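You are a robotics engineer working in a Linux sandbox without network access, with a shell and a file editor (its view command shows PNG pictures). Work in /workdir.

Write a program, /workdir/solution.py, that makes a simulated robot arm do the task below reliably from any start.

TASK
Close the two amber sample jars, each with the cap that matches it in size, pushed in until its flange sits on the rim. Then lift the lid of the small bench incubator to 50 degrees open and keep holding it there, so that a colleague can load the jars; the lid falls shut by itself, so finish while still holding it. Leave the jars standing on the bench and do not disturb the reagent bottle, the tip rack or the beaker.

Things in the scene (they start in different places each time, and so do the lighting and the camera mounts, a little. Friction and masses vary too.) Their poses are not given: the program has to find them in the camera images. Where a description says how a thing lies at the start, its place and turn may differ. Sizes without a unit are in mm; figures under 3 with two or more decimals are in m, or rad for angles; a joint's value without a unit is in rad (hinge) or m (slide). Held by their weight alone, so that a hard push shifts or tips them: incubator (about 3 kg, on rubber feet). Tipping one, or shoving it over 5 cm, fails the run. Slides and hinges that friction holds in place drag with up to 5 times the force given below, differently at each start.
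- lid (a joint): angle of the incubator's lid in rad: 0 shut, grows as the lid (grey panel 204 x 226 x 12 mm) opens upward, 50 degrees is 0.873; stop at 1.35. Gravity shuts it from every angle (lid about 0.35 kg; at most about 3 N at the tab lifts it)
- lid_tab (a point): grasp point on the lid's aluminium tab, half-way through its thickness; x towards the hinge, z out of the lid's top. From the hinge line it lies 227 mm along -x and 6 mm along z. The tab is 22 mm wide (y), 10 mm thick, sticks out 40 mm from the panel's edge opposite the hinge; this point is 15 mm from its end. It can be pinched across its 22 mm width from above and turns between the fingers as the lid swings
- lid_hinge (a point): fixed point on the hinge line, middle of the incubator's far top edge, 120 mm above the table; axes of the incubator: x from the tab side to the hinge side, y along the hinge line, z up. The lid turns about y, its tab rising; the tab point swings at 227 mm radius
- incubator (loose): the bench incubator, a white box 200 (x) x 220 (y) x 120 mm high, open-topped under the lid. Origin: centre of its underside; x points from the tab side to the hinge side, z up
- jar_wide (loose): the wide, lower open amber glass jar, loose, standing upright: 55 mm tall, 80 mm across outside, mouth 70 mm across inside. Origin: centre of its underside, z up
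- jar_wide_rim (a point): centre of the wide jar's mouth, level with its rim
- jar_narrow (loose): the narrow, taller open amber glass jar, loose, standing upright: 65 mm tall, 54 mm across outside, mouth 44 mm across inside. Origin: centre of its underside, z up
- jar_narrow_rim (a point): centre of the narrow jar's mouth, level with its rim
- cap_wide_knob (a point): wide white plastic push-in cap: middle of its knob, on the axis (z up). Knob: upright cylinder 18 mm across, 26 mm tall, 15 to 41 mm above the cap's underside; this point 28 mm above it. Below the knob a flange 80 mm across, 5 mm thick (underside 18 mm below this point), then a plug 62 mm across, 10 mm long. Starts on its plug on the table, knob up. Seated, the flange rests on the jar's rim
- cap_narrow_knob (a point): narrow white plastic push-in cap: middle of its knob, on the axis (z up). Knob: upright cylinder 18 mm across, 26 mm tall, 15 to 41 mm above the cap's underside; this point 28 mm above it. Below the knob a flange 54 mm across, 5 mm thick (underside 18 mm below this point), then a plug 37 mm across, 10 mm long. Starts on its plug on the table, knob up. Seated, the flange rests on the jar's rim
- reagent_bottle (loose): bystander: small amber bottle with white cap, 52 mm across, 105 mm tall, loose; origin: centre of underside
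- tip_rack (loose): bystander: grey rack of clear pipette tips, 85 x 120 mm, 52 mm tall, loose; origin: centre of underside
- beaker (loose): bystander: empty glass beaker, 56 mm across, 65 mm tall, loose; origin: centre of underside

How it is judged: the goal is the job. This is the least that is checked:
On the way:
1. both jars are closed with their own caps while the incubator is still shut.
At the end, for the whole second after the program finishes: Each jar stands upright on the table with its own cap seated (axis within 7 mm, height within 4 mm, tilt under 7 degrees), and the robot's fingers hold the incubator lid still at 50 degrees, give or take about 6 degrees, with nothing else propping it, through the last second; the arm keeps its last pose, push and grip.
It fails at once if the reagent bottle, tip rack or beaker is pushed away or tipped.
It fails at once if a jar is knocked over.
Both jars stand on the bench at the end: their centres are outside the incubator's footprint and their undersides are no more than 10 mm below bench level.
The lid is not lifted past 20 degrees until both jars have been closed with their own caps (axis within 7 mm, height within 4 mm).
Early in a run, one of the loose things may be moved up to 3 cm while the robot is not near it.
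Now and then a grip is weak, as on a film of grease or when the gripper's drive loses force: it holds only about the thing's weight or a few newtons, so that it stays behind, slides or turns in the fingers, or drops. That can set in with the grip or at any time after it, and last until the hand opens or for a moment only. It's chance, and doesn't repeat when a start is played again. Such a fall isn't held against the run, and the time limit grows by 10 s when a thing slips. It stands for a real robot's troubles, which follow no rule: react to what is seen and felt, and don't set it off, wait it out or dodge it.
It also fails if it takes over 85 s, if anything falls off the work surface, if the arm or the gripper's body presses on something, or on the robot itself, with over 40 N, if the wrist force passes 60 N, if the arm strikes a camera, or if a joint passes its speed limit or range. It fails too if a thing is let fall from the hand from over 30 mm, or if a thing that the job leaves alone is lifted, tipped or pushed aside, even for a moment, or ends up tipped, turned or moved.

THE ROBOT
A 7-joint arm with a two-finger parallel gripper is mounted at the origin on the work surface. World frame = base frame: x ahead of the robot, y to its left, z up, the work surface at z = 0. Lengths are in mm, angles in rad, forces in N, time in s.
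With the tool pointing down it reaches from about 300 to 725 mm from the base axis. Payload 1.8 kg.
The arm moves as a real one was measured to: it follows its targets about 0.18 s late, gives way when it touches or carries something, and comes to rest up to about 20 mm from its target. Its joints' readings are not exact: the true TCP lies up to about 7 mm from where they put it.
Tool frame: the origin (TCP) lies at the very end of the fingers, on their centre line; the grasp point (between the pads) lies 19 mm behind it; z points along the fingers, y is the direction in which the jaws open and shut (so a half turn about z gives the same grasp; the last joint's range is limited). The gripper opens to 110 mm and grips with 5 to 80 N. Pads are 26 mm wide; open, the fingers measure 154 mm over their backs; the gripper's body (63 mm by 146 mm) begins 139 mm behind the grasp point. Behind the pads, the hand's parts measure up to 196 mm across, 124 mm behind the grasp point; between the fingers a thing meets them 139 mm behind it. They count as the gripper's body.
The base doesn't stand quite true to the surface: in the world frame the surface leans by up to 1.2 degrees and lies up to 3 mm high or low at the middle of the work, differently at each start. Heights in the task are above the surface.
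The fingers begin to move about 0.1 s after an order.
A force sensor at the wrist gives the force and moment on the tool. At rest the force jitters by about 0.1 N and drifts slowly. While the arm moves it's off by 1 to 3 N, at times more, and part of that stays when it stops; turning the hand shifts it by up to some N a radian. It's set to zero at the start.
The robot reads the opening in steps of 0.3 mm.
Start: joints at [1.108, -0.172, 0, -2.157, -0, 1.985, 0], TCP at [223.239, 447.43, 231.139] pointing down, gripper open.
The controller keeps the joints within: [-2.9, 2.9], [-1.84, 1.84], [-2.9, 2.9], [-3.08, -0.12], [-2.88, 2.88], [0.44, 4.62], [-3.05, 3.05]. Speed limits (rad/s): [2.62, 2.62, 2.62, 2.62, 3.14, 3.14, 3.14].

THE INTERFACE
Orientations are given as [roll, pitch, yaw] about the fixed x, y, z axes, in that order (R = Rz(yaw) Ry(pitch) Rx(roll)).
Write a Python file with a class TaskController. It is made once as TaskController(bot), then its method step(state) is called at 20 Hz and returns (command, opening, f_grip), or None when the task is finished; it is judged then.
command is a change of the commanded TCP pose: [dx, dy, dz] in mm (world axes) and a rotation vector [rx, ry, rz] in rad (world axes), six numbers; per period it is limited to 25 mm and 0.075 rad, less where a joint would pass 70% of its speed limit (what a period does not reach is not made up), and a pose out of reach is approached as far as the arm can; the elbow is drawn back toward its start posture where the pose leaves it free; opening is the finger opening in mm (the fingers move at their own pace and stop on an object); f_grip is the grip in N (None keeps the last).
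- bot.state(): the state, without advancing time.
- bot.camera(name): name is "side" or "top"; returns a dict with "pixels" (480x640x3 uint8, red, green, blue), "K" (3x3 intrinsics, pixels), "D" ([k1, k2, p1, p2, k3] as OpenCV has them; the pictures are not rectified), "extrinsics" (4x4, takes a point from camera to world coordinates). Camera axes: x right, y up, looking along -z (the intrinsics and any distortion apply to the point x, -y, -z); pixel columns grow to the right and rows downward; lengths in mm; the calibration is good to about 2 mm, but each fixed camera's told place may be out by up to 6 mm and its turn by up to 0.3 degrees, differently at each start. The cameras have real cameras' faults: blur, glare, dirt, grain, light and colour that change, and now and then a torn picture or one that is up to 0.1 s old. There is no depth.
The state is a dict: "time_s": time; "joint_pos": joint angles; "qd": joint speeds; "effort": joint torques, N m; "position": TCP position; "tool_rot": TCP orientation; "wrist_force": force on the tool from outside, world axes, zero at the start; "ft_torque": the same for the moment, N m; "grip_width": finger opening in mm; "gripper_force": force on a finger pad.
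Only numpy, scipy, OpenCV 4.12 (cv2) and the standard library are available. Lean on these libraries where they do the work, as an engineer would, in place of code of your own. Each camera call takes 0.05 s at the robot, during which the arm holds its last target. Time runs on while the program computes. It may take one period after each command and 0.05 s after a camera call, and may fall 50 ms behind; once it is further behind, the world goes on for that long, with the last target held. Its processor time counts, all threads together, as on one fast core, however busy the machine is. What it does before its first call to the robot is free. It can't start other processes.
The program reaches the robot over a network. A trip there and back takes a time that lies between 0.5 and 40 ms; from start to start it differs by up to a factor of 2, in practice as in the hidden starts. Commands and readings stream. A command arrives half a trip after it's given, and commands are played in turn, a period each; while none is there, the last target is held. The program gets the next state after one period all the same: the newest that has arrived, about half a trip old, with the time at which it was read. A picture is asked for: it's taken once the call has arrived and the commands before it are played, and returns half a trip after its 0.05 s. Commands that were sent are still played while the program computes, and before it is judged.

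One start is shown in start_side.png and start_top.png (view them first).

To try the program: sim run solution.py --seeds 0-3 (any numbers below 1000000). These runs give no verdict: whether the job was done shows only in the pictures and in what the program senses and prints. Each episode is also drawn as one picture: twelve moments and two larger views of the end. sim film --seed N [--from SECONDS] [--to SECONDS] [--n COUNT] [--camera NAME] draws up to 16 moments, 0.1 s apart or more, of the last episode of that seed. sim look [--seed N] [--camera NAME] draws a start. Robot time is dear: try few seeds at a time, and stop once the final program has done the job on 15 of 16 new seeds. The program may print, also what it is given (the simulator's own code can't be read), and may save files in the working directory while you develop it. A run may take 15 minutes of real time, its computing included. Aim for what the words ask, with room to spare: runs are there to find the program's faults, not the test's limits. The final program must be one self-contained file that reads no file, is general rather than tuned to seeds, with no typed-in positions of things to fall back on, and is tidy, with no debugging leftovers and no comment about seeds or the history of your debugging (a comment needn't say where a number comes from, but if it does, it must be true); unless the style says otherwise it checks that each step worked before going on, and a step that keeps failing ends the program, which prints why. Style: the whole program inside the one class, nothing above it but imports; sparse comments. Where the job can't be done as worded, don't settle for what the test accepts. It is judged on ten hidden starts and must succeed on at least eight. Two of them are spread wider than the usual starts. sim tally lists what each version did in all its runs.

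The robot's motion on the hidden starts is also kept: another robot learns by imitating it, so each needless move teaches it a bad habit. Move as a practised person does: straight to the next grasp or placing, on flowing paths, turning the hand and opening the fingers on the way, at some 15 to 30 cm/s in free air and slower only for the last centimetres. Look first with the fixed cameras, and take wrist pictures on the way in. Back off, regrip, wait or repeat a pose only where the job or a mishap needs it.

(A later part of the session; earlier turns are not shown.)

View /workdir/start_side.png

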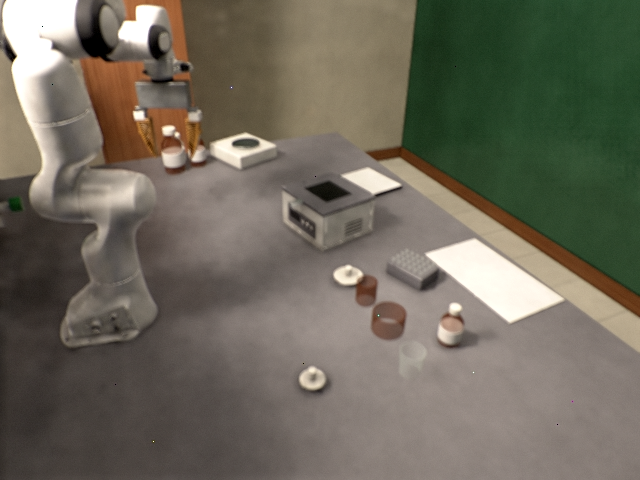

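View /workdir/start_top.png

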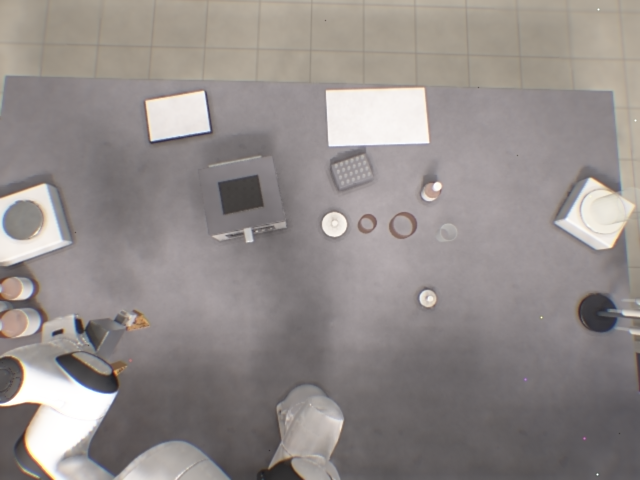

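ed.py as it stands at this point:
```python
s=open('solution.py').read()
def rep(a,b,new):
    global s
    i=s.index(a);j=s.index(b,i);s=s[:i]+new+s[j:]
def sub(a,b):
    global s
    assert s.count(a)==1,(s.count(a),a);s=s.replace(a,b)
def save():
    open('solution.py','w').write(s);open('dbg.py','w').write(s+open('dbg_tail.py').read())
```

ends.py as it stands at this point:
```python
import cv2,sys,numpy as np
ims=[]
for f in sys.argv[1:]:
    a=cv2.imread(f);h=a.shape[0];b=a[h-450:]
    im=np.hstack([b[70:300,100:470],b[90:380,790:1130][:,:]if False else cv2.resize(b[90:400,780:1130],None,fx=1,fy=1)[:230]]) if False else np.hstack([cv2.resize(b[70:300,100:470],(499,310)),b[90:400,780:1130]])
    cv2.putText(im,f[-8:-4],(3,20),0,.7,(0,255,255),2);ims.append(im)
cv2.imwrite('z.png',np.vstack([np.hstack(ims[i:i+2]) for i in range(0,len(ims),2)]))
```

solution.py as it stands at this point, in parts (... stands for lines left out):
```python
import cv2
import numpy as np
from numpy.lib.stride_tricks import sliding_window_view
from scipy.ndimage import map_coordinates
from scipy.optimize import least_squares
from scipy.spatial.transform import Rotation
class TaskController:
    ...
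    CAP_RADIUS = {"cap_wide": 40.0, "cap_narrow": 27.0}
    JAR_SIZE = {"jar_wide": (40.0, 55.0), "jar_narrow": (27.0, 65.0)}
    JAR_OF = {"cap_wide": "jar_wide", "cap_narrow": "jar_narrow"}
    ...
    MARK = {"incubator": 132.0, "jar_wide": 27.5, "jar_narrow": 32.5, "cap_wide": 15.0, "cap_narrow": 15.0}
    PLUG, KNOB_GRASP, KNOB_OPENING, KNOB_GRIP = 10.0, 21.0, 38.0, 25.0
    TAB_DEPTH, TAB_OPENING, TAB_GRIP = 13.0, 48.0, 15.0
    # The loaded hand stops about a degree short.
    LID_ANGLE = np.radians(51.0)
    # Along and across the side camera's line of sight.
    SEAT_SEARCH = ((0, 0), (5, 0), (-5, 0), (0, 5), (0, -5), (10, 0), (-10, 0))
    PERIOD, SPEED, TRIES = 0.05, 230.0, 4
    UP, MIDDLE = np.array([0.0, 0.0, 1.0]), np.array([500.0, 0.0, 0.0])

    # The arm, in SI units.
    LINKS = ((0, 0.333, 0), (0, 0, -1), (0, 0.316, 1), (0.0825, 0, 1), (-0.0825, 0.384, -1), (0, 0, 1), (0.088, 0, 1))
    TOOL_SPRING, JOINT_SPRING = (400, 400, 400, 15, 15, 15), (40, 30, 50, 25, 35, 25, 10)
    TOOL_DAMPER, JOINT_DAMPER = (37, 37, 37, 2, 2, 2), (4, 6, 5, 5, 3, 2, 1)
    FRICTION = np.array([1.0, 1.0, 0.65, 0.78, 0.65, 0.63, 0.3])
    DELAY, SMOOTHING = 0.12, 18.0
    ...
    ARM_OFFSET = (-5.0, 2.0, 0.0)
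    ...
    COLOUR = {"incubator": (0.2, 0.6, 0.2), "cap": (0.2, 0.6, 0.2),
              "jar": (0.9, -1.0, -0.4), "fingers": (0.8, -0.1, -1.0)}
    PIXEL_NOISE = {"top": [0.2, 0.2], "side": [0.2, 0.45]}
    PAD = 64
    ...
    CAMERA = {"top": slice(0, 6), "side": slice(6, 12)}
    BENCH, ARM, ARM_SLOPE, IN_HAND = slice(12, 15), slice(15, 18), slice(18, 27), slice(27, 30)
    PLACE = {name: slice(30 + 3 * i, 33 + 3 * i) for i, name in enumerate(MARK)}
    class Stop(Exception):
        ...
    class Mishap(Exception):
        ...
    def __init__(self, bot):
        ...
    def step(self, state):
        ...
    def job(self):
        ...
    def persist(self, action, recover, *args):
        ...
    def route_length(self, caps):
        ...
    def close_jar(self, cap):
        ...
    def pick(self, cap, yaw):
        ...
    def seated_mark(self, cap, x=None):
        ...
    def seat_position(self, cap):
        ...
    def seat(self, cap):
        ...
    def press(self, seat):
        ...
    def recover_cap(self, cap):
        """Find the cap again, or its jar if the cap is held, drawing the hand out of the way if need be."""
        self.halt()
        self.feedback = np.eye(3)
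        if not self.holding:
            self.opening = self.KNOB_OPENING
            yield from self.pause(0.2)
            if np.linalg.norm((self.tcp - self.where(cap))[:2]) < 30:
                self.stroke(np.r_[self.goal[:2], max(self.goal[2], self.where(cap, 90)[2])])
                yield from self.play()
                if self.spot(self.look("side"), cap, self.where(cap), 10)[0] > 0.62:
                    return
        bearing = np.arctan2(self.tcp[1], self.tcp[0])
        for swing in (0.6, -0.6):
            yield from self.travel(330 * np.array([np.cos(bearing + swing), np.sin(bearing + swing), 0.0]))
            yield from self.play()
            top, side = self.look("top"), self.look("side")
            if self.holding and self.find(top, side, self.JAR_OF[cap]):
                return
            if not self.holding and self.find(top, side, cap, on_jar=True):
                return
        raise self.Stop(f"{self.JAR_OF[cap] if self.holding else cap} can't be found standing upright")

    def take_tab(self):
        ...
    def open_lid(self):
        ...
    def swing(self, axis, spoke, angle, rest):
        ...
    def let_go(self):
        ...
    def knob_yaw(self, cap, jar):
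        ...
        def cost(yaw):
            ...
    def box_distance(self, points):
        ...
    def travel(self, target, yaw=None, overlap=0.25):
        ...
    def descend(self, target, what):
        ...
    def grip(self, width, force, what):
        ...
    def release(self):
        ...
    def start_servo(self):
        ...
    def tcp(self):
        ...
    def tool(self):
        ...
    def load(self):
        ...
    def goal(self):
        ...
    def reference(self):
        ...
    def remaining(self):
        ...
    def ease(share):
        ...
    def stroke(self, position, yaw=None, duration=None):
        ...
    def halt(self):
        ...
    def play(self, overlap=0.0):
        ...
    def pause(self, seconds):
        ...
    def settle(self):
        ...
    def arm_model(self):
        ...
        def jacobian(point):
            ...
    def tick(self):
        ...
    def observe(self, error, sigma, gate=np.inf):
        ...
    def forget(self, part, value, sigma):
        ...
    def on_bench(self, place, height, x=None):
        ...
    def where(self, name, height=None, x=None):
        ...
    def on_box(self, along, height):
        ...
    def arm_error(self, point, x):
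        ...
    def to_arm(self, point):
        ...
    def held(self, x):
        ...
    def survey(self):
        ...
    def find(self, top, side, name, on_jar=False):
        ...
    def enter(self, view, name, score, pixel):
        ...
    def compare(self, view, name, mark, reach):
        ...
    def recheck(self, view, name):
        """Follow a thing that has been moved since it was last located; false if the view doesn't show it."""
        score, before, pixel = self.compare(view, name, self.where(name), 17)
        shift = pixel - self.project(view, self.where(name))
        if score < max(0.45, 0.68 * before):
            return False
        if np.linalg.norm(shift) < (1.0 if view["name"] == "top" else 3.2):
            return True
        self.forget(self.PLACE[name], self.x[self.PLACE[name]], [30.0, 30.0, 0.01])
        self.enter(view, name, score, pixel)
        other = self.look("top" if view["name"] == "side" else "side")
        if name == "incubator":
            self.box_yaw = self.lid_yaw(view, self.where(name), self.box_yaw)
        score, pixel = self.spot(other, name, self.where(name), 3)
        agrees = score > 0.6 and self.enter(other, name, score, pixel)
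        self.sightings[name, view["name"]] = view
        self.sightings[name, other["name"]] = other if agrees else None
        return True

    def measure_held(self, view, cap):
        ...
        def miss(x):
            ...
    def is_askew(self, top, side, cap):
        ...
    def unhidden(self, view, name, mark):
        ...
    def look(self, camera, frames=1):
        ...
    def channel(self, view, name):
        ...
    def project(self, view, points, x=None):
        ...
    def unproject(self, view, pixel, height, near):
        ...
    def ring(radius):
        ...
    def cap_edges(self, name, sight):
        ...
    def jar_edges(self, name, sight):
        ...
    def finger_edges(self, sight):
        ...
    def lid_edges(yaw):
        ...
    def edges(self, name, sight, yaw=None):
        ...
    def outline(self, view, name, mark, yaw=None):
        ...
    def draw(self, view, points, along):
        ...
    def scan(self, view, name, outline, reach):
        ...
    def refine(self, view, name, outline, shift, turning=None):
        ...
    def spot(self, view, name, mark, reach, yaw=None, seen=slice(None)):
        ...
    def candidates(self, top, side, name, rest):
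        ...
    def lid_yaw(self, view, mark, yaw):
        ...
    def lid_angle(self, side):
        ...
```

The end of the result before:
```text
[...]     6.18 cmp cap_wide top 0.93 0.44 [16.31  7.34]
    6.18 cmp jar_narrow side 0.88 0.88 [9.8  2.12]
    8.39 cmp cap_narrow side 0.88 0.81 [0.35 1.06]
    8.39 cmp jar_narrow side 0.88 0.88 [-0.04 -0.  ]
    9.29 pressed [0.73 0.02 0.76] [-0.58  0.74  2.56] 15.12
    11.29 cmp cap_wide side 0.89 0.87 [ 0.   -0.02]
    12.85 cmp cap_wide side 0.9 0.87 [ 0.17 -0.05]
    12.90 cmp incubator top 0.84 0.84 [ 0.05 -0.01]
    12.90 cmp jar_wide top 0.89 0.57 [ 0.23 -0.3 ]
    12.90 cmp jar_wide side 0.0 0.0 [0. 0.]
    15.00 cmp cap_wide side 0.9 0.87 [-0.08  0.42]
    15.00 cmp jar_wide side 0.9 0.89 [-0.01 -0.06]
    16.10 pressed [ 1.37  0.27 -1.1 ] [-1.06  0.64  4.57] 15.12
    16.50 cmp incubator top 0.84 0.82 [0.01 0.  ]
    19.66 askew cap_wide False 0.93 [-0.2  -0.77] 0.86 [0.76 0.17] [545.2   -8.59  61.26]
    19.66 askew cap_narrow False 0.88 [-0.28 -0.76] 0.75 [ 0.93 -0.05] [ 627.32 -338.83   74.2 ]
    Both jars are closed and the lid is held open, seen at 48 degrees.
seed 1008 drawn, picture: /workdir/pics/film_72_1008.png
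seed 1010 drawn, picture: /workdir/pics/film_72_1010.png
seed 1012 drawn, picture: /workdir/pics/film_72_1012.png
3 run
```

```bash
cd /workdir && python3 - <<'E'
from ed import *
sub('''        score, before, pixel = self.compare(view, name, self.where(name), 17)
''','''        reach, least = (12, 1.0) if view["name"] == "top" else (17, 3.2)
        score, before, pixel = self.compare(view, name, self.where(name), reach)
''')
sub('(1.0 if view["name"] == "top" else 3.2)','least')
save()
E
sim run solution.py --seeds 1016-1023 | grep -v drawn; python3 ends.py $(ls -t pics/film_*_10??.png | head -8 | sort)
```

View /workdir/z.png

```text
seed 1016: ran (23.12 s, 0.53 s of it while the program computed)
  peaks (forces smoothed over 0.04 s; joint_speed as a share of its limit): {'wrist_N': 8.64, 'joint_speed': 0.3}
  printed:
    Both jars are closed and the lid is held open, seen at 50 degrees.
seed 1017: ran (23.04 s, 0.62 s of it while the program computed)
  peaks (forces smoothed over 0.04 s; joint_speed as a share of its limit): {'wrist_N': 7.29, 'joint_speed': 0.29}
  printed:
    Both jars are closed and the lid is held open, seen at 52 degrees.
seed 1018: ran (28.24 s, 0.73 s of it while the program computed)
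  peaks (forces smoothed over 0.04 s; joint_speed as a share of its limit): {'wrist_N': 6.29, 'joint_speed': 0.35}
  printed:
    Trying again: cap_narrow slipped from the fingers.
    Trying again: cap_narrow slipped from the fingers.
    Both jars are closed and the lid is held open, seen at 51 degrees.
seed 1019: ran (22.53 s, 0.56 s of it while the program computed)
  peaks (forces smoothed over 0.04 s; joint_speed as a share of its limit): {'wrist_N': 6.11, 'joint_speed': 0.43}
  printed:
    Both jars are closed and the lid is held open, seen at 50 degrees.
seed 1020: ran (23.94 s, 0.46 s of it while the program computed)
  peaks (forces smoothed over 0.04 s; joint_speed as a share of its limit): {'wrist_N': 8.1, 'joint_speed': 0.33}
  printed:
    Both jars are closed and the lid is held open, seen at 52 degrees.
seed 1021: ran (33.78 s, 0.48 s of it while the program computed)
  peaks (forces smoothed over 0.04 s; joint_speed as a share of its limit): {'wrist_N': 6.69, 'joint_speed': 0.5}
  printed:
    Trying again: cap_narrow slipped from the fingers.
    Trying again: cap_narrow slipped from the fingers.
    Both jars are closed and the lid is held open, seen at 52 degrees.
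seed 1022: ran (28.28 s, 0.54 s of it while the program computed)
  peaks (forces smoothed over 0.04 s; joint_speed as a share of its limit): {'wrist_N': 7.79, 'joint_speed': 0.4}
  printed:
    Both jars are closed and the lid is held open, seen at 50 degrees.
seed 1023: ran (28.91 s, 0.82 s of it while the program computed)
  peaks (forces smoothed over 0.04 s; joint_speed as a share of its limit): {'wrist_N': 7.51, 'joint_speed': 0.4}
  printed:
    Trying again: cap_narrow slipped from the fingers.
    Both jars are closed and the lid is held open.
8 run
```

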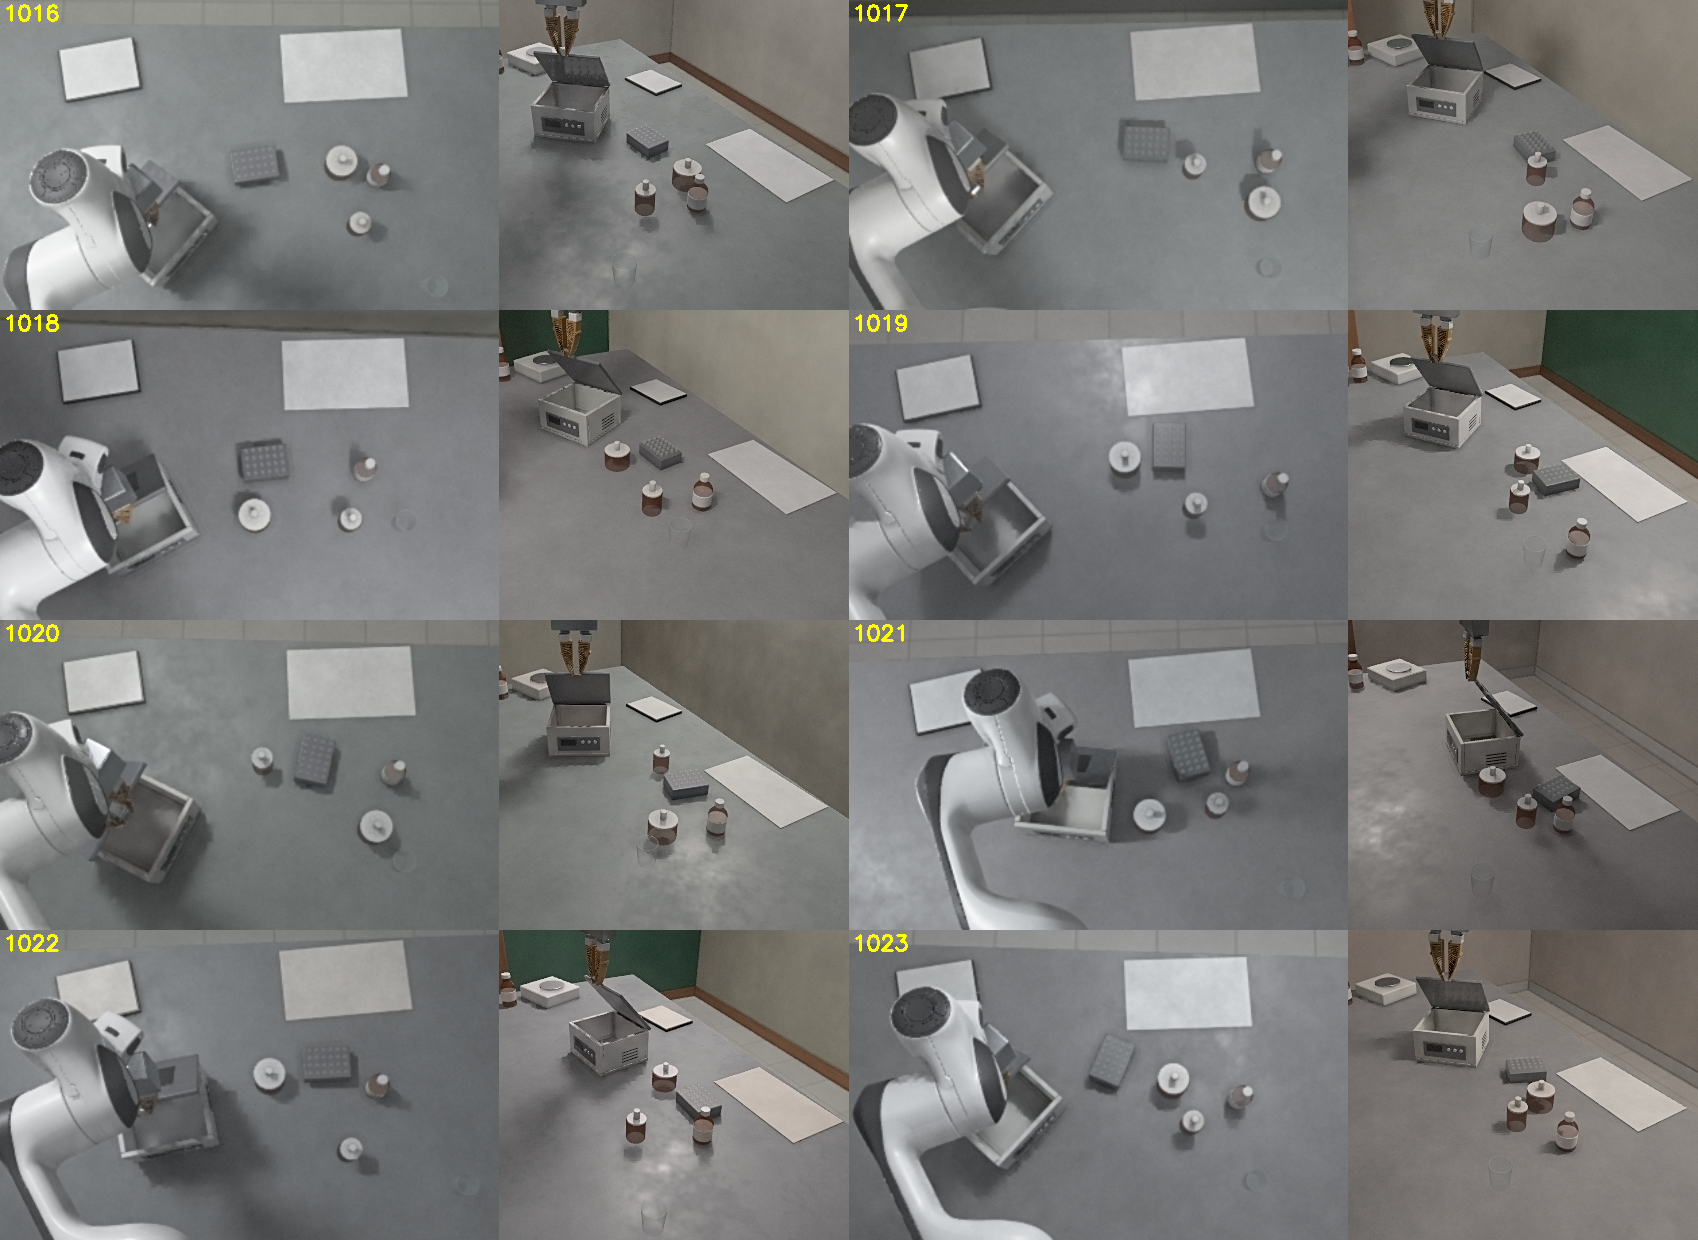

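```bash
cd /workdir && sim tally | tail -30; sim film --seed 1018 --from 4.5 --to 12 --n 16 --camera side;  sim film --seed 1021 --from 4 --to 19 --n 16 --camera side
```

```text
versions 1-8: 34 runs
version 9, dbg.py: 4 runs, on seeds 3,5-7; peak wrist force 8 N, highest fall 0 mm, largest shift of a thing to be left alone 0 mm
version 10, inj1.py: 1 runs, on seeds 8; peak wrist force 20 N, highest fall 95 mm, largest shift of a thing to be left alone 5 mm
version 11, inj2.py: 1 runs, on seeds 10; peak wrist force 7 N, highest fall 96 mm, largest shift of a thing to be left alone 0 mm
version 12, inj1.py: 1 runs, on seeds 10; peak wrist force 7 N, highest fall 1 mm, largest shift of a thing to be left alone 0 mm
version 13, inj2.py: 1 runs, on seeds 8; peak wrist force 8 N, highest fall 0 mm, largest shift of a thing to be left alone 0 mm
version 14, dbg.py: 8 runs, on seeds 9,11,13-14,17-18,21-22; peak wrist force 9 N, highest fall 0 mm, largest shift of a thing to be left alone 0 mm
version 15, solution.py: 8 runs, on seeds 1000-1007; peak wrist force 8 N, highest fall 0 mm, largest shift of a thing to be left alone 0 mm
version 16, dbg.py: 1 runs, on seeds 1007; peak wrist force 9 N, highest fall 0 mm, largest shift of a thing to be left alone 0 mm
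version 17, solution.py: 8 runs, on seeds 1008-1015; peak wrist force 9 N, highest fall 0 mm, largest shift of a thing to be left alone 0 mm
version 18, dbg.py: 2 runs, on seeds 1008,1012; peak wrist force 7 N, highest fall 0 mm, largest shift of a thing to be left alone 0 mm
version 19, dbg.py: 3 runs, on seeds 1008,1010,1012; peak wrist force 8 N, highest fall 0 mm, largest shift of a thing to be left alone 0 mm
version 20, solution.py as it stands: 8 runs, on seeds 1016-1023; peak wrist force 9 N, highest fall 0 mm, largest shift of a thing to be left alone 0 mm
picture: /workdir/pics/part_7_1018.png
picture: /workdir/pics/part_8_1021.png
```

```bash
cd /workdir && python3 -c "
import cv2,numpy as np
out=[]
for f in ('pics/part_7_1018.png','pics/part_8_1021.png'):
  a=cv2.imread(f)
  ims=[cv2.resize(a[r*225+80:r*225+175,c*300+130:c*300+220],None,fx=2.4,fy=2.4,interpolation=cv2.INTER_CUBIC) for r in range(4) for c in range(4)]
  out+=[np.hstack(ims[i:i+8]) for i in (0,8)]
cv2.imwrite('z.png',np.vstack(out))"
```

View /workdir/z.png

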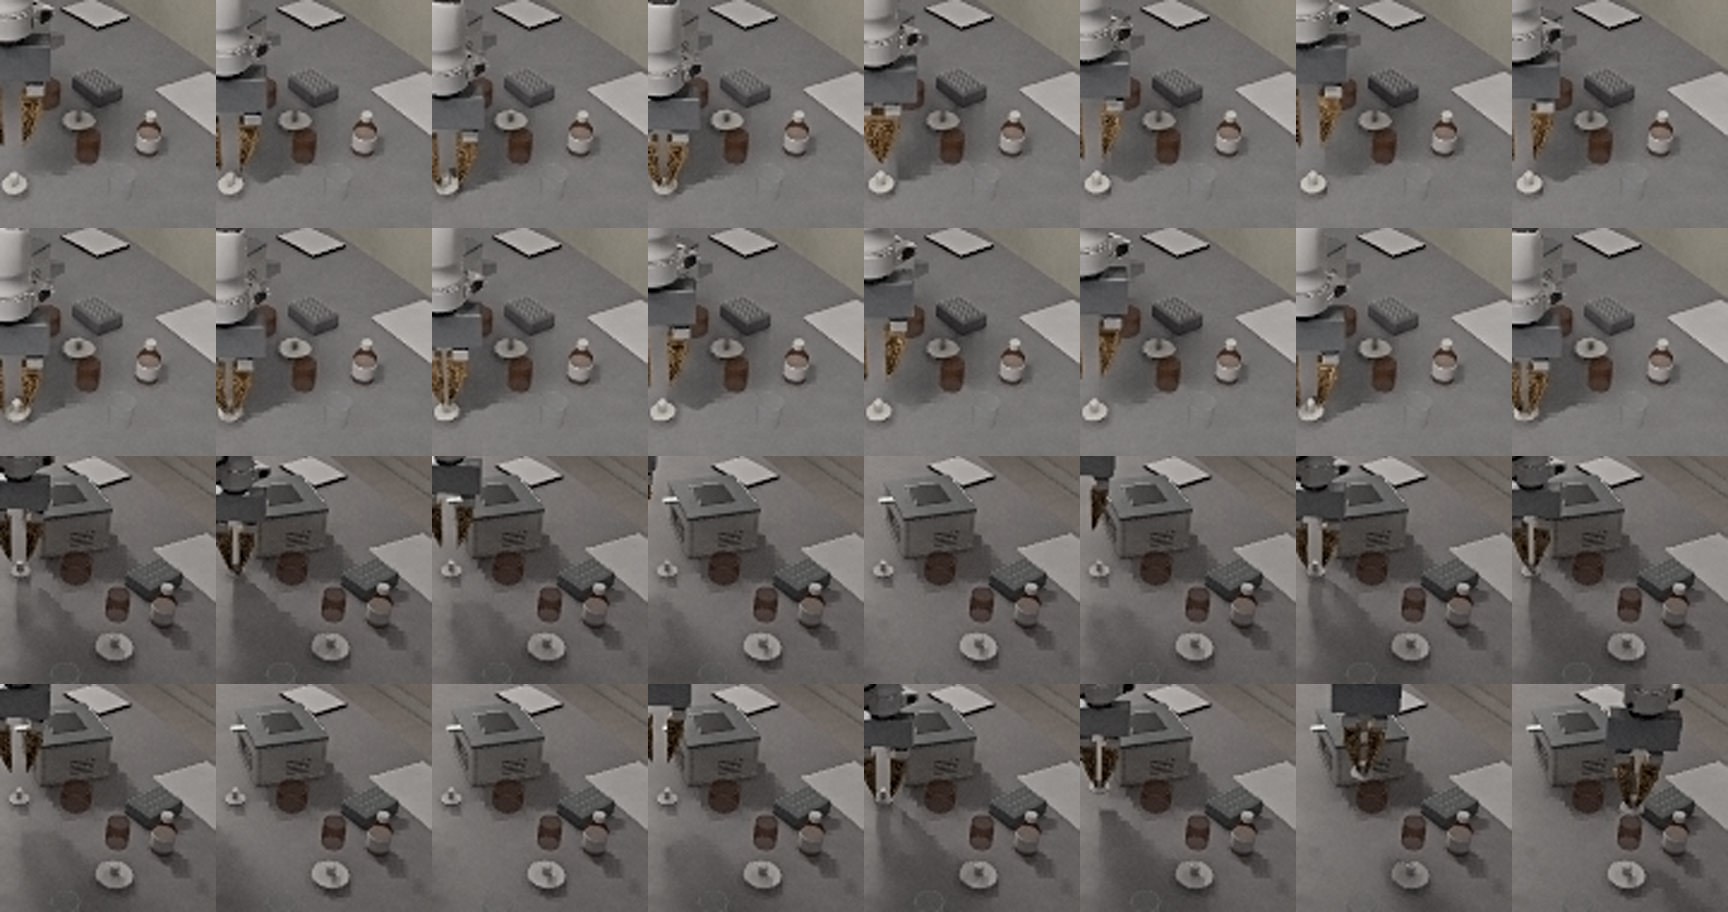

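```bash
cd /workdir && sim film --seed 1022 --from 5 --to 24 --n 16 --camera side; sim run dbg.py --seeds 1022
```

```text
picture: /workdir/pics/part_9_1022.png
seed 1022: ran (22.93 s, 0.39 s of it while the program computed)
  peaks (forces smoothed over 0.04 s; joint_speed as a share of its limit): {'wrist_N': 7.79, 'joint_speed': 0.4}
  printed:
    id 22892781
    0.21 ob [0.88 0.08] [0.2 0.2] True
    0.21 ob [0.74 0.71] [0.3  0.67] True
    0.21 ob [0.24 0.02] [0.2 0.2] True
    0.21 ob [-0.21  0.12] [0.2  0.45] True
    0.21 ob [-0.35  0.47] [0.2 0.2] True
    0.21 ob [ 0.27 -0.94] [0.2  0.45] True
    0.21 ob [0.08 0.23] [0.2 0.2] True
    0.21 ob [ 0.13 -0.35] [0.2  0.45] True
    0.21 ob [-0.48  0.54] [0.2 0.2] True
    0.21 ob [-0.15 -0.36] [0.22 0.5 ] True
    4.35 cmp cap_narrow side 0.78 0.76 [-0.02  0.01]
    5.80 ob [ 1.5  -6.38] [0.4 0.4] True
    5.86 ob [2.51] [0.2] True
    5.86 cmp cap_narrow side 0.86 0.72 [-0.16 -0.1 ]
    5.86 ob [0.16 0.1 ] [1.  0.9] True
    5.91 cmp incubator top 0.81 0.81 [ 0.   -0.01]
    5.91 cmp jar_wide top 0.91 0.9 [-0.  0.]
    5.91 cmp jar_narrow top 0.91 0.28 [ 10.2  -12.86]
    5.91 cmp cap_wide top 0.93 0.92 [2.56 6.9 ]
    5.91 ob [-2.56 -6.9 ] [0.2 0.2] True
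    5.96 ob [ 0.09 -0.2 ] [0.2  0.45] True
    5.96 cmp jar_narrow side 0.85 0.75 [-0.04  0.03]
    8.02 ob [-0.1] [0.2] True
    8.02 cmp cap_narrow side 0.86 0.7 [-0.11  0.17]
    8.02 ob [ 0.11 -0.17] [1.  0.9] True
    8.02 cmp jar_narrow side 0.86 0.84 [ 0.02 -0.  ]
    9.12 pressed [ 1.12 -1.27 -0.23] [-1.27  0.32  5.03] 15.12
    9.12 ob [-0.23] [1.5] True
    10.57 cmp cap_wide side 0.84 0.84 [ 0.01 -0.15]
    12.02 ob [ 1.24 -6.75] [0.4 0.4] True
    12.07 ob [0.06] [0.2] True
    12.07 cmp cap_wide side 0.86 0.81 [ 0.09 -0.27]
    12.07 ob [-0.09  0.27] [1.  0.9] True
    12.12 cmp incubator top 0.81 0.81 [-0.   -0.01]
    12.12 cmp jar_wide top 0.91 0.9 [-0.  0.]
    14.88 ob [0.3] [0.2] True
    14.88 cmp cap_wide side 0.85 0.77 [-0.21 -0.4 ]
    14.88 ob [0.21 0.4 ] [1.  0.9] True
    14.88 cmp jar_wide side 0.85 0.82 [-0.03  0.25]
    16.02 pressed [ 1.11 -0.13  1.49] [-1.49  0.49  5.17] 14.87
    16.02 ob [1.49] [1.5] True
    16.43 cmp incubator top 0.81 0.77 [ 0.   -0.02]
    19.58 askew cap_wide False 0.92 [ 0.02 -0.39] 0.79 [ 0.59 -0.07] [675.38  -8.58  61.68]
    19.58 askew cap_narrow False 0.9 [ 0.49 -0.48] 0.65 [0.95 0.58] [ 480.62 -200.36   69.14]
    Both jars are closed and the lid is held open, seen at 50 degrees.
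seed 1022 drawn, picture: /workdir/pics/film_81_1022.png
1 run
```

View /workdir/pics/part_9_1022.png

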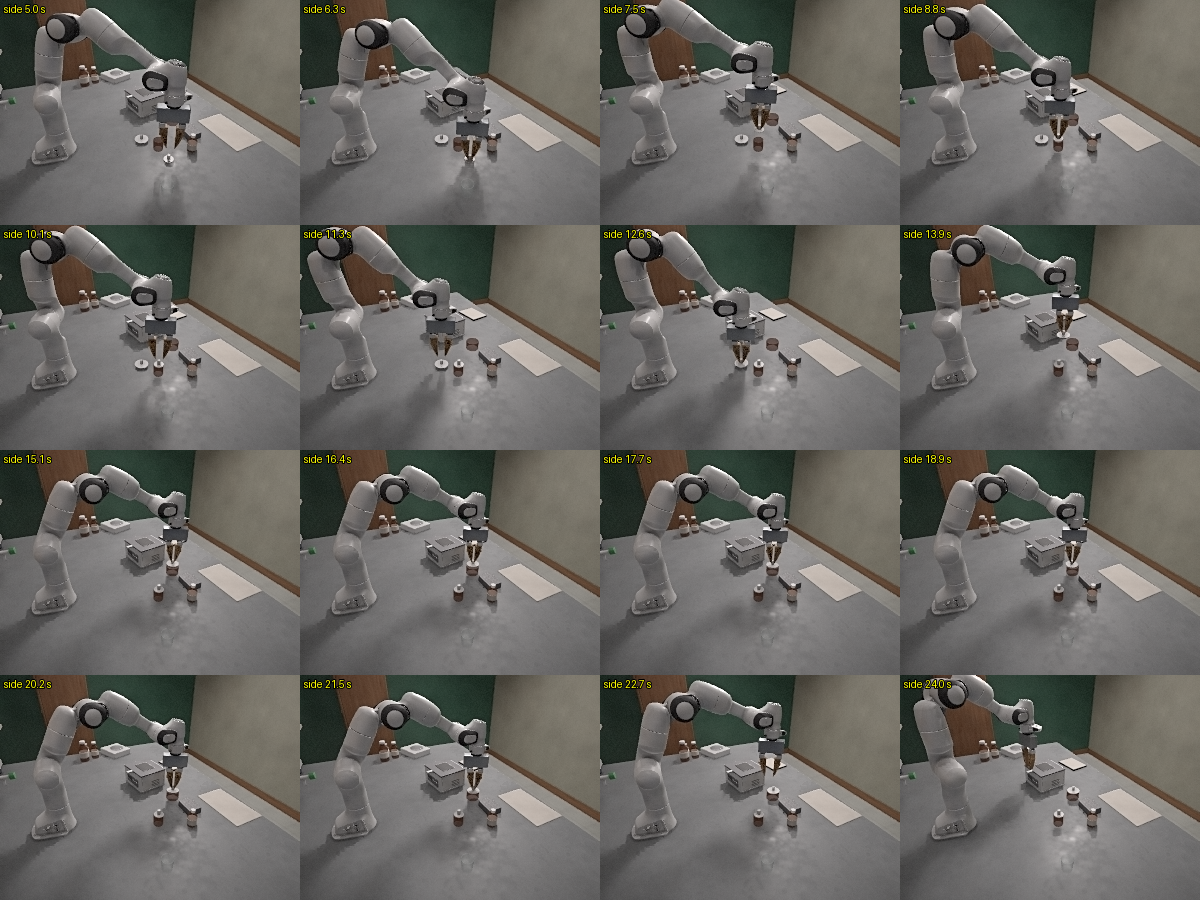

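```bash
cd /workdir && python3 - <<'E'
from ed import *
sub('0.05, 230.0, 4','0.05, 230.0, 6')
sub('''                if self.spot(self.look("side"), cap, self.where(cap), 10)[0] > 0.62:
''','''                score, before, _ = self.compare(self.look("side"), cap, self.where(cap), 10)
                if score > max(0.45, 0.82 * before):
''')
save()
E
sim run solution.py --seeds 1024-1031 | grep -v drawn; python3 ends.py $(ls -t pics/film_*_10??.png | head -8 | sort)
```

View /workdir/z.png

```text
seed 1024: ran (23.16 s, 0.78 s of it while the program computed)
  peaks (forces smoothed over 0.04 s; joint_speed as a share of its limit): {'wrist_N': 6.28, 'joint_speed': 0.29}
  printed:
    Both jars are closed and the lid is held open, seen at 48 degrees.
seed 1025: ran (23.39 s, 0.81 s of it while the program computed)
  peaks (forces smoothed over 0.04 s; joint_speed as a share of its limit): {'wrist_N': 9.47, 'joint_speed': 0.39}
  printed:
    Both jars are closed and the lid is held open, seen at 49 degrees.
seed 1026: ran (23.38 s, 1.03 s of it while the program computed)
  peaks (forces smoothed over 0.04 s; joint_speed as a share of its limit): {'wrist_N': 7.64, 'joint_speed': 0.29}
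  printed:
    Both jars are closed and the lid is held open, seen at 50 degrees.
seed 1027: ran (24.83 s, 1.11 s of it while the program computed)
  peaks (forces smoothed over 0.04 s; joint_speed as a share of its limit): {'wrist_N': 6.22, 'joint_speed': 0.28}
  printed:
    Both jars are closed and the lid is held open, seen at 50 degrees.
seed 1028: ran (23.54 s, 0.74 s of it while the program computed)
  peaks (forces smoothed over 0.04 s; joint_speed as a share of its limit): {'wrist_N': 6.15, 'joint_speed': 0.36}
  printed:
    Both jars are closed and the lid is held open, seen at 50 degrees.
seed 1029: ran (23.17 s, 0.68 s of it while the program computed)
  peaks (forces smoothed over 0.04 s; joint_speed as a share of its limit): {'wrist_N': 7.17, 'joint_speed': 0.44}
  printed:
    Both jars are closed and the lid is held open, seen at 49 degrees.
seed 1030: ran (26.01 s, 0.72 s of it while the program computed)
  peaks (forces smoothed over 0.04 s; joint_speed as a share of its limit): {'wrist_N': 8.15, 'joint_speed': 0.3}
  printed:
    Trying again: cap_narrow slipped from the fingers.
    Both jars are closed and the lid is held open, seen at 51 degrees.
seed 1031: ran (26.82 s, 0.78 s of it while the program computed)
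  peaks (forces smoothed over 0.04 s; joint_speed as a share of its limit): {'wrist_N': 6.06, 'joint_speed': 0.37}
  printed:
    Trying again: cap_wide slipped from the fingers.
    Both jars are closed and the lid is held open, seen at 51 degrees.
8 run
```

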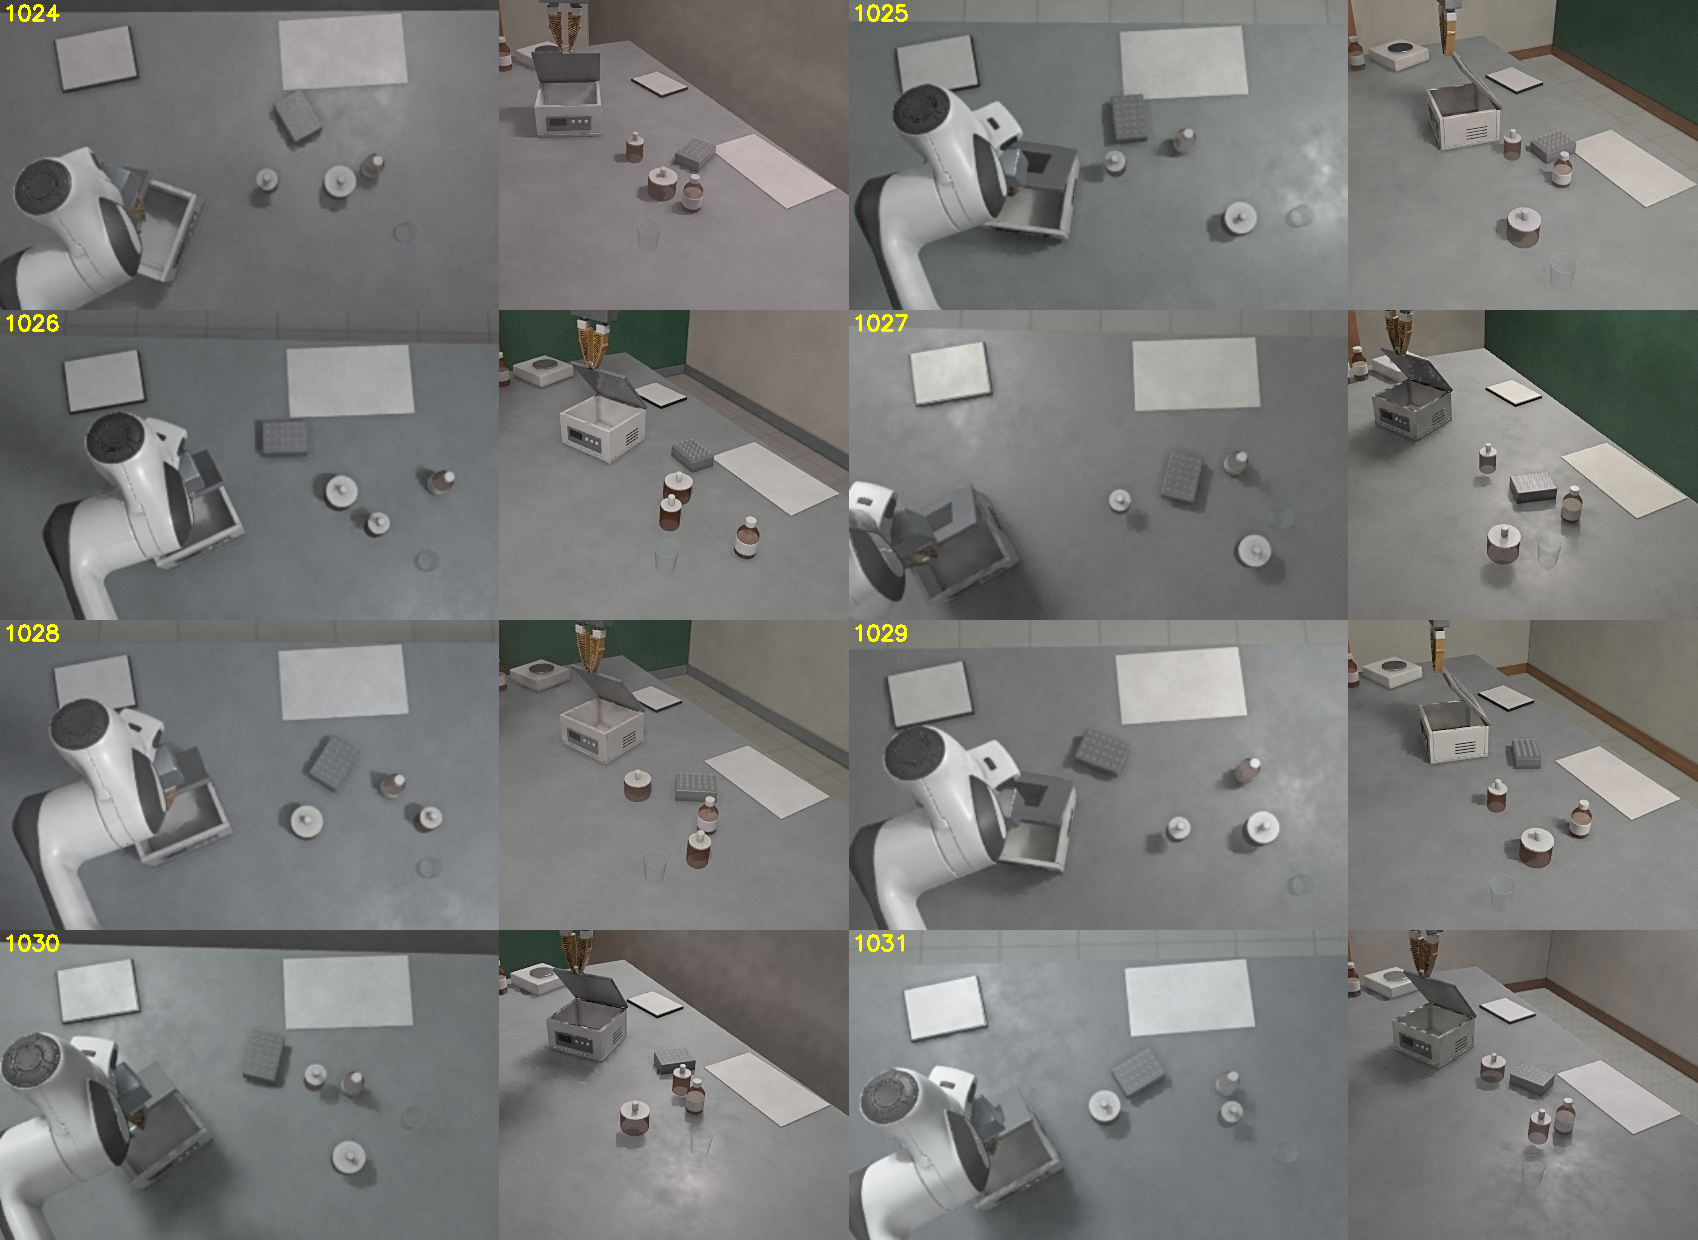

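```bash
cd /workdir && sim run solution.py --seeds 1032-1039 | grep -v drawn; python3 ends.py $(ls -t pics/film_*_10??.png | head -8 | sort); sim tally | tail -2; awk 'length>120' solution.py | wc -l; grep -n -i "seed\|debug\|open(\|pickle" solution.py; grep -n "#" solution.py
```

View /workdir/z.png

```text
seed 1032: ran (23.32 s, 0.62 s of it while the program computed)
  peaks (forces smoothed over 0.04 s; joint_speed as a share of its limit): {'wrist_N': 8.08, 'joint_speed': 0.46}
  printed:
    Both jars are closed and the lid is held open, seen at 50 degrees.
seed 1033: ran (31.95 s, 0.63 s of it while the program computed)
  peaks (forces smoothed over 0.04 s; joint_speed as a share of its limit): {'wrist_N': 6.78, 'joint_speed': 0.43}
  printed:
    Trying again: cap_wide slipped from the fingers.
    Trying again: cap_wide slipped from the fingers.
    Both jars are closed and the lid is held open.
seed 1034: ran (22.54 s, 0.66 s of it while the program computed)
  peaks (forces smoothed over 0.04 s; joint_speed as a share of its limit): {'wrist_N': 6.23, 'joint_speed': 0.33}
  printed:
    Both jars are closed and the lid is held open, seen at 50 degrees.
seed 1035: ran (23.15 s, 0.71 s of it while the program computed)
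  peaks (forces smoothed over 0.04 s; joint_speed as a share of its limit): {'wrist_N': 6.94, 'joint_speed': 0.42}
  printed:
    Both jars are closed and the lid is held open, seen at 51 degrees.
seed 1036: ran (23.32 s, 0.79 s of it while the program computed)
  peaks (forces smoothed over 0.04 s; joint_speed as a share of its limit): {'wrist_N': 7.99, 'joint_speed': 0.4}
  printed:
    Both jars are closed and the lid is held open, seen at 49 degrees.
seed 1037: ran (22.88 s, 0.78 s of it while the program computed)
  peaks (forces smoothed over 0.04 s; joint_speed as a share of its limit): {'wrist_N': 9.11, 'joint_speed': 0.32}
  printed:
    Both jars are closed and the lid is held open, seen at 50 degrees.
seed 1038: ran (22.49 s, 0.66 s of it while the program computed)
  peaks (forces smoothed over 0.04 s; joint_speed as a share of its limit): {'wrist_N': 8.37, 'joint_speed': 0.37}
  printed:
    Both jars are closed and the lid is held open, seen at 50 degrees.
seed 1039: ran (22.5 s, 0.62 s of it while the program computed)
  peaks (forces smoothed over 0.04 s; joint_speed as a share of its limit): {'wrist_N': 8.02, 'joint_speed': 0.32}
  printed:
    Both jars are closed and the lid is held open, seen at 51 degrees.
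8 run
version 21, dbg.py: 1 runs, on seeds 1022; peak wrist force 8 N, highest fall 0 mm, largest shift of a thing to be left alone 0 mm
version 22, solution.py as it stands: 16 runs, on seeds 1024-1039; peak wrist force 10 N, highest fall 0 mm, largest shift of a thing to be left alone 0 mm
0
19:    # Height on each thing of its mark, the point that pictures measure.
23:    # The loaded hand stops about a degree short.
25:    # Along and across the side camera's line of sight.
30:    # The arm, in SI units.
36:    # Usual offset of the true TCP from its reading, in mm: radial, tangential, up.
39:    # Mixes of log red, green and blue in which each kind of thing is lighter than its surroundings.
45:    # Parts of the filter's state.
74:    # ---- the job ----
136:        # The jaws centre the knob; along the pads and in height it stays where it stood.
168:            # Two stops a plug's length apart tell mouth from rim even if the cap has slid in the fingers.
285:    # ---- moves ----
347:    # ---- servo ----
356:        # Projects the tracking error on the directions in which it is corrected.
457:        # Friction changes side as a joint's wanted motion reverses.
469:    # ---- estimation ----
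624:    # ---- pictures ----
820:        # Smaller angles also match, on the panel's lower edges.
```

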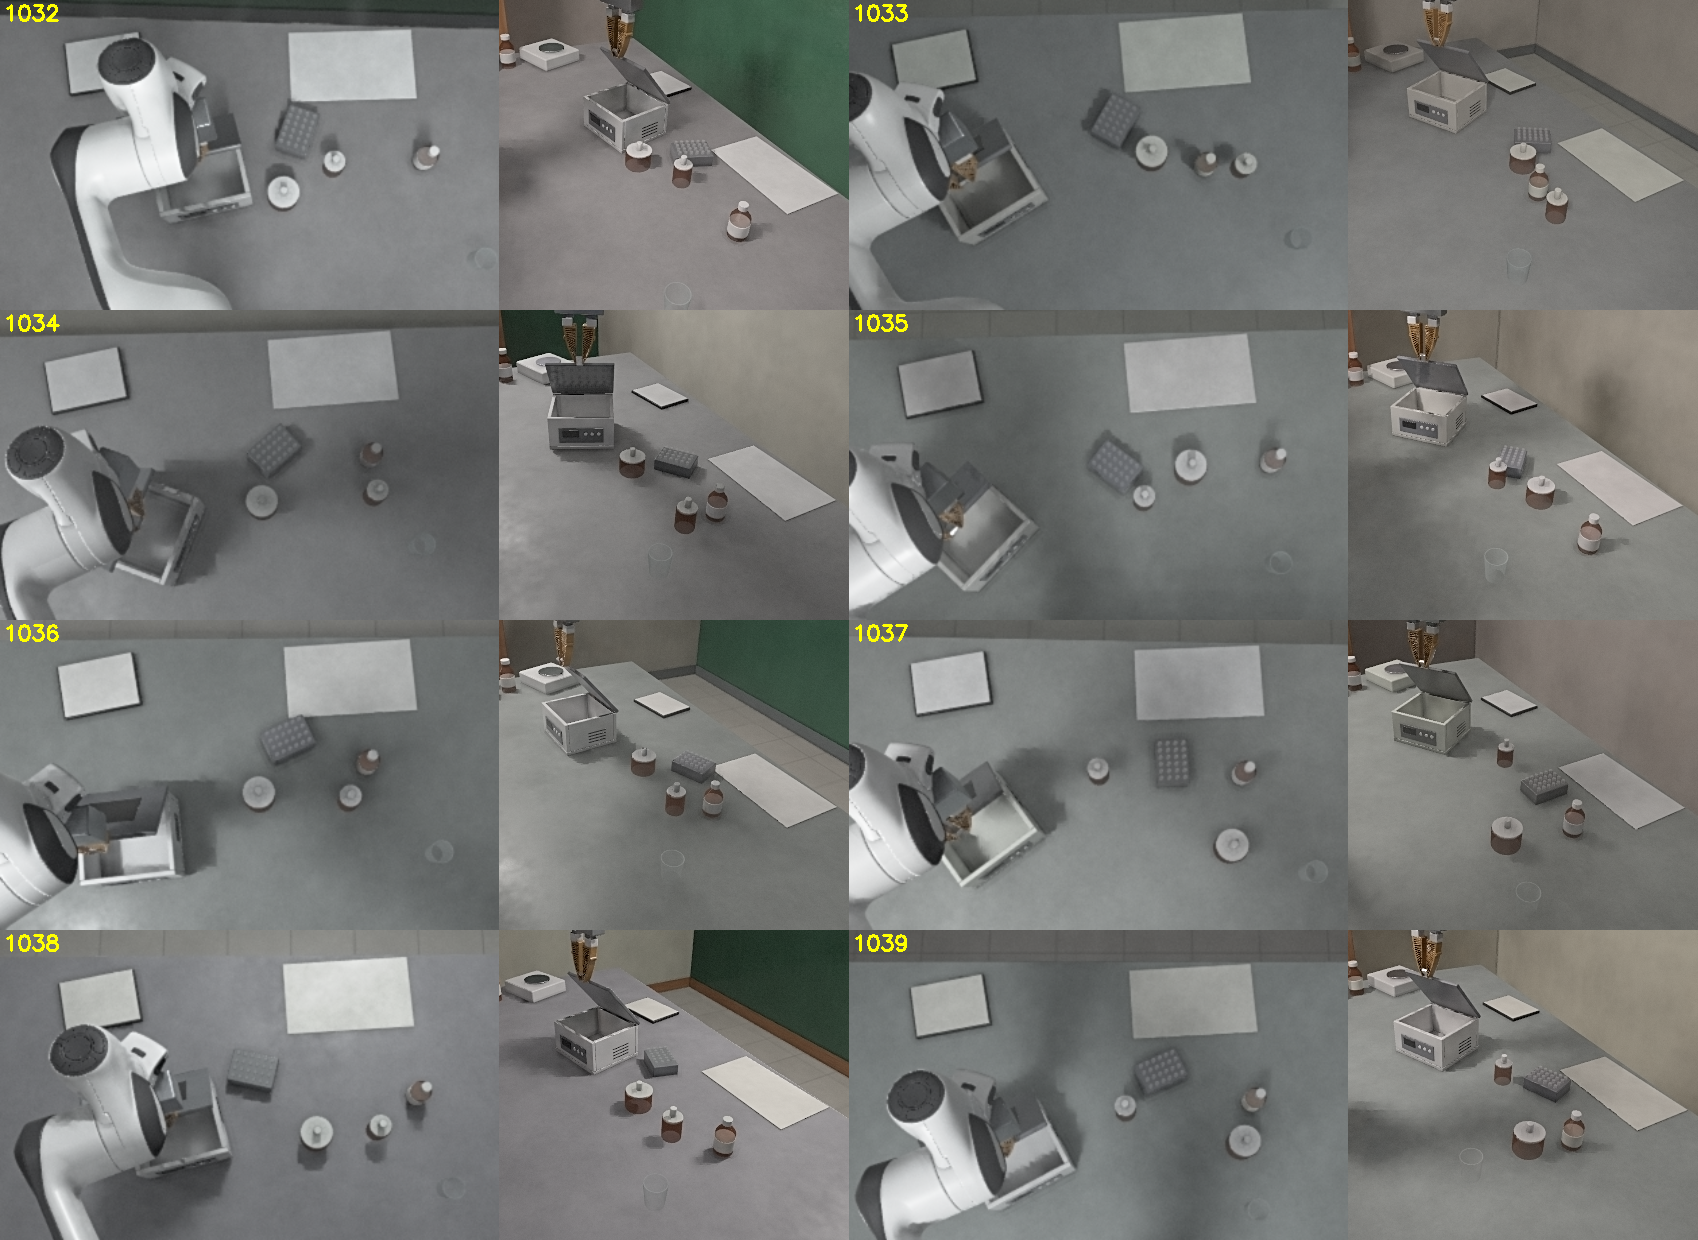

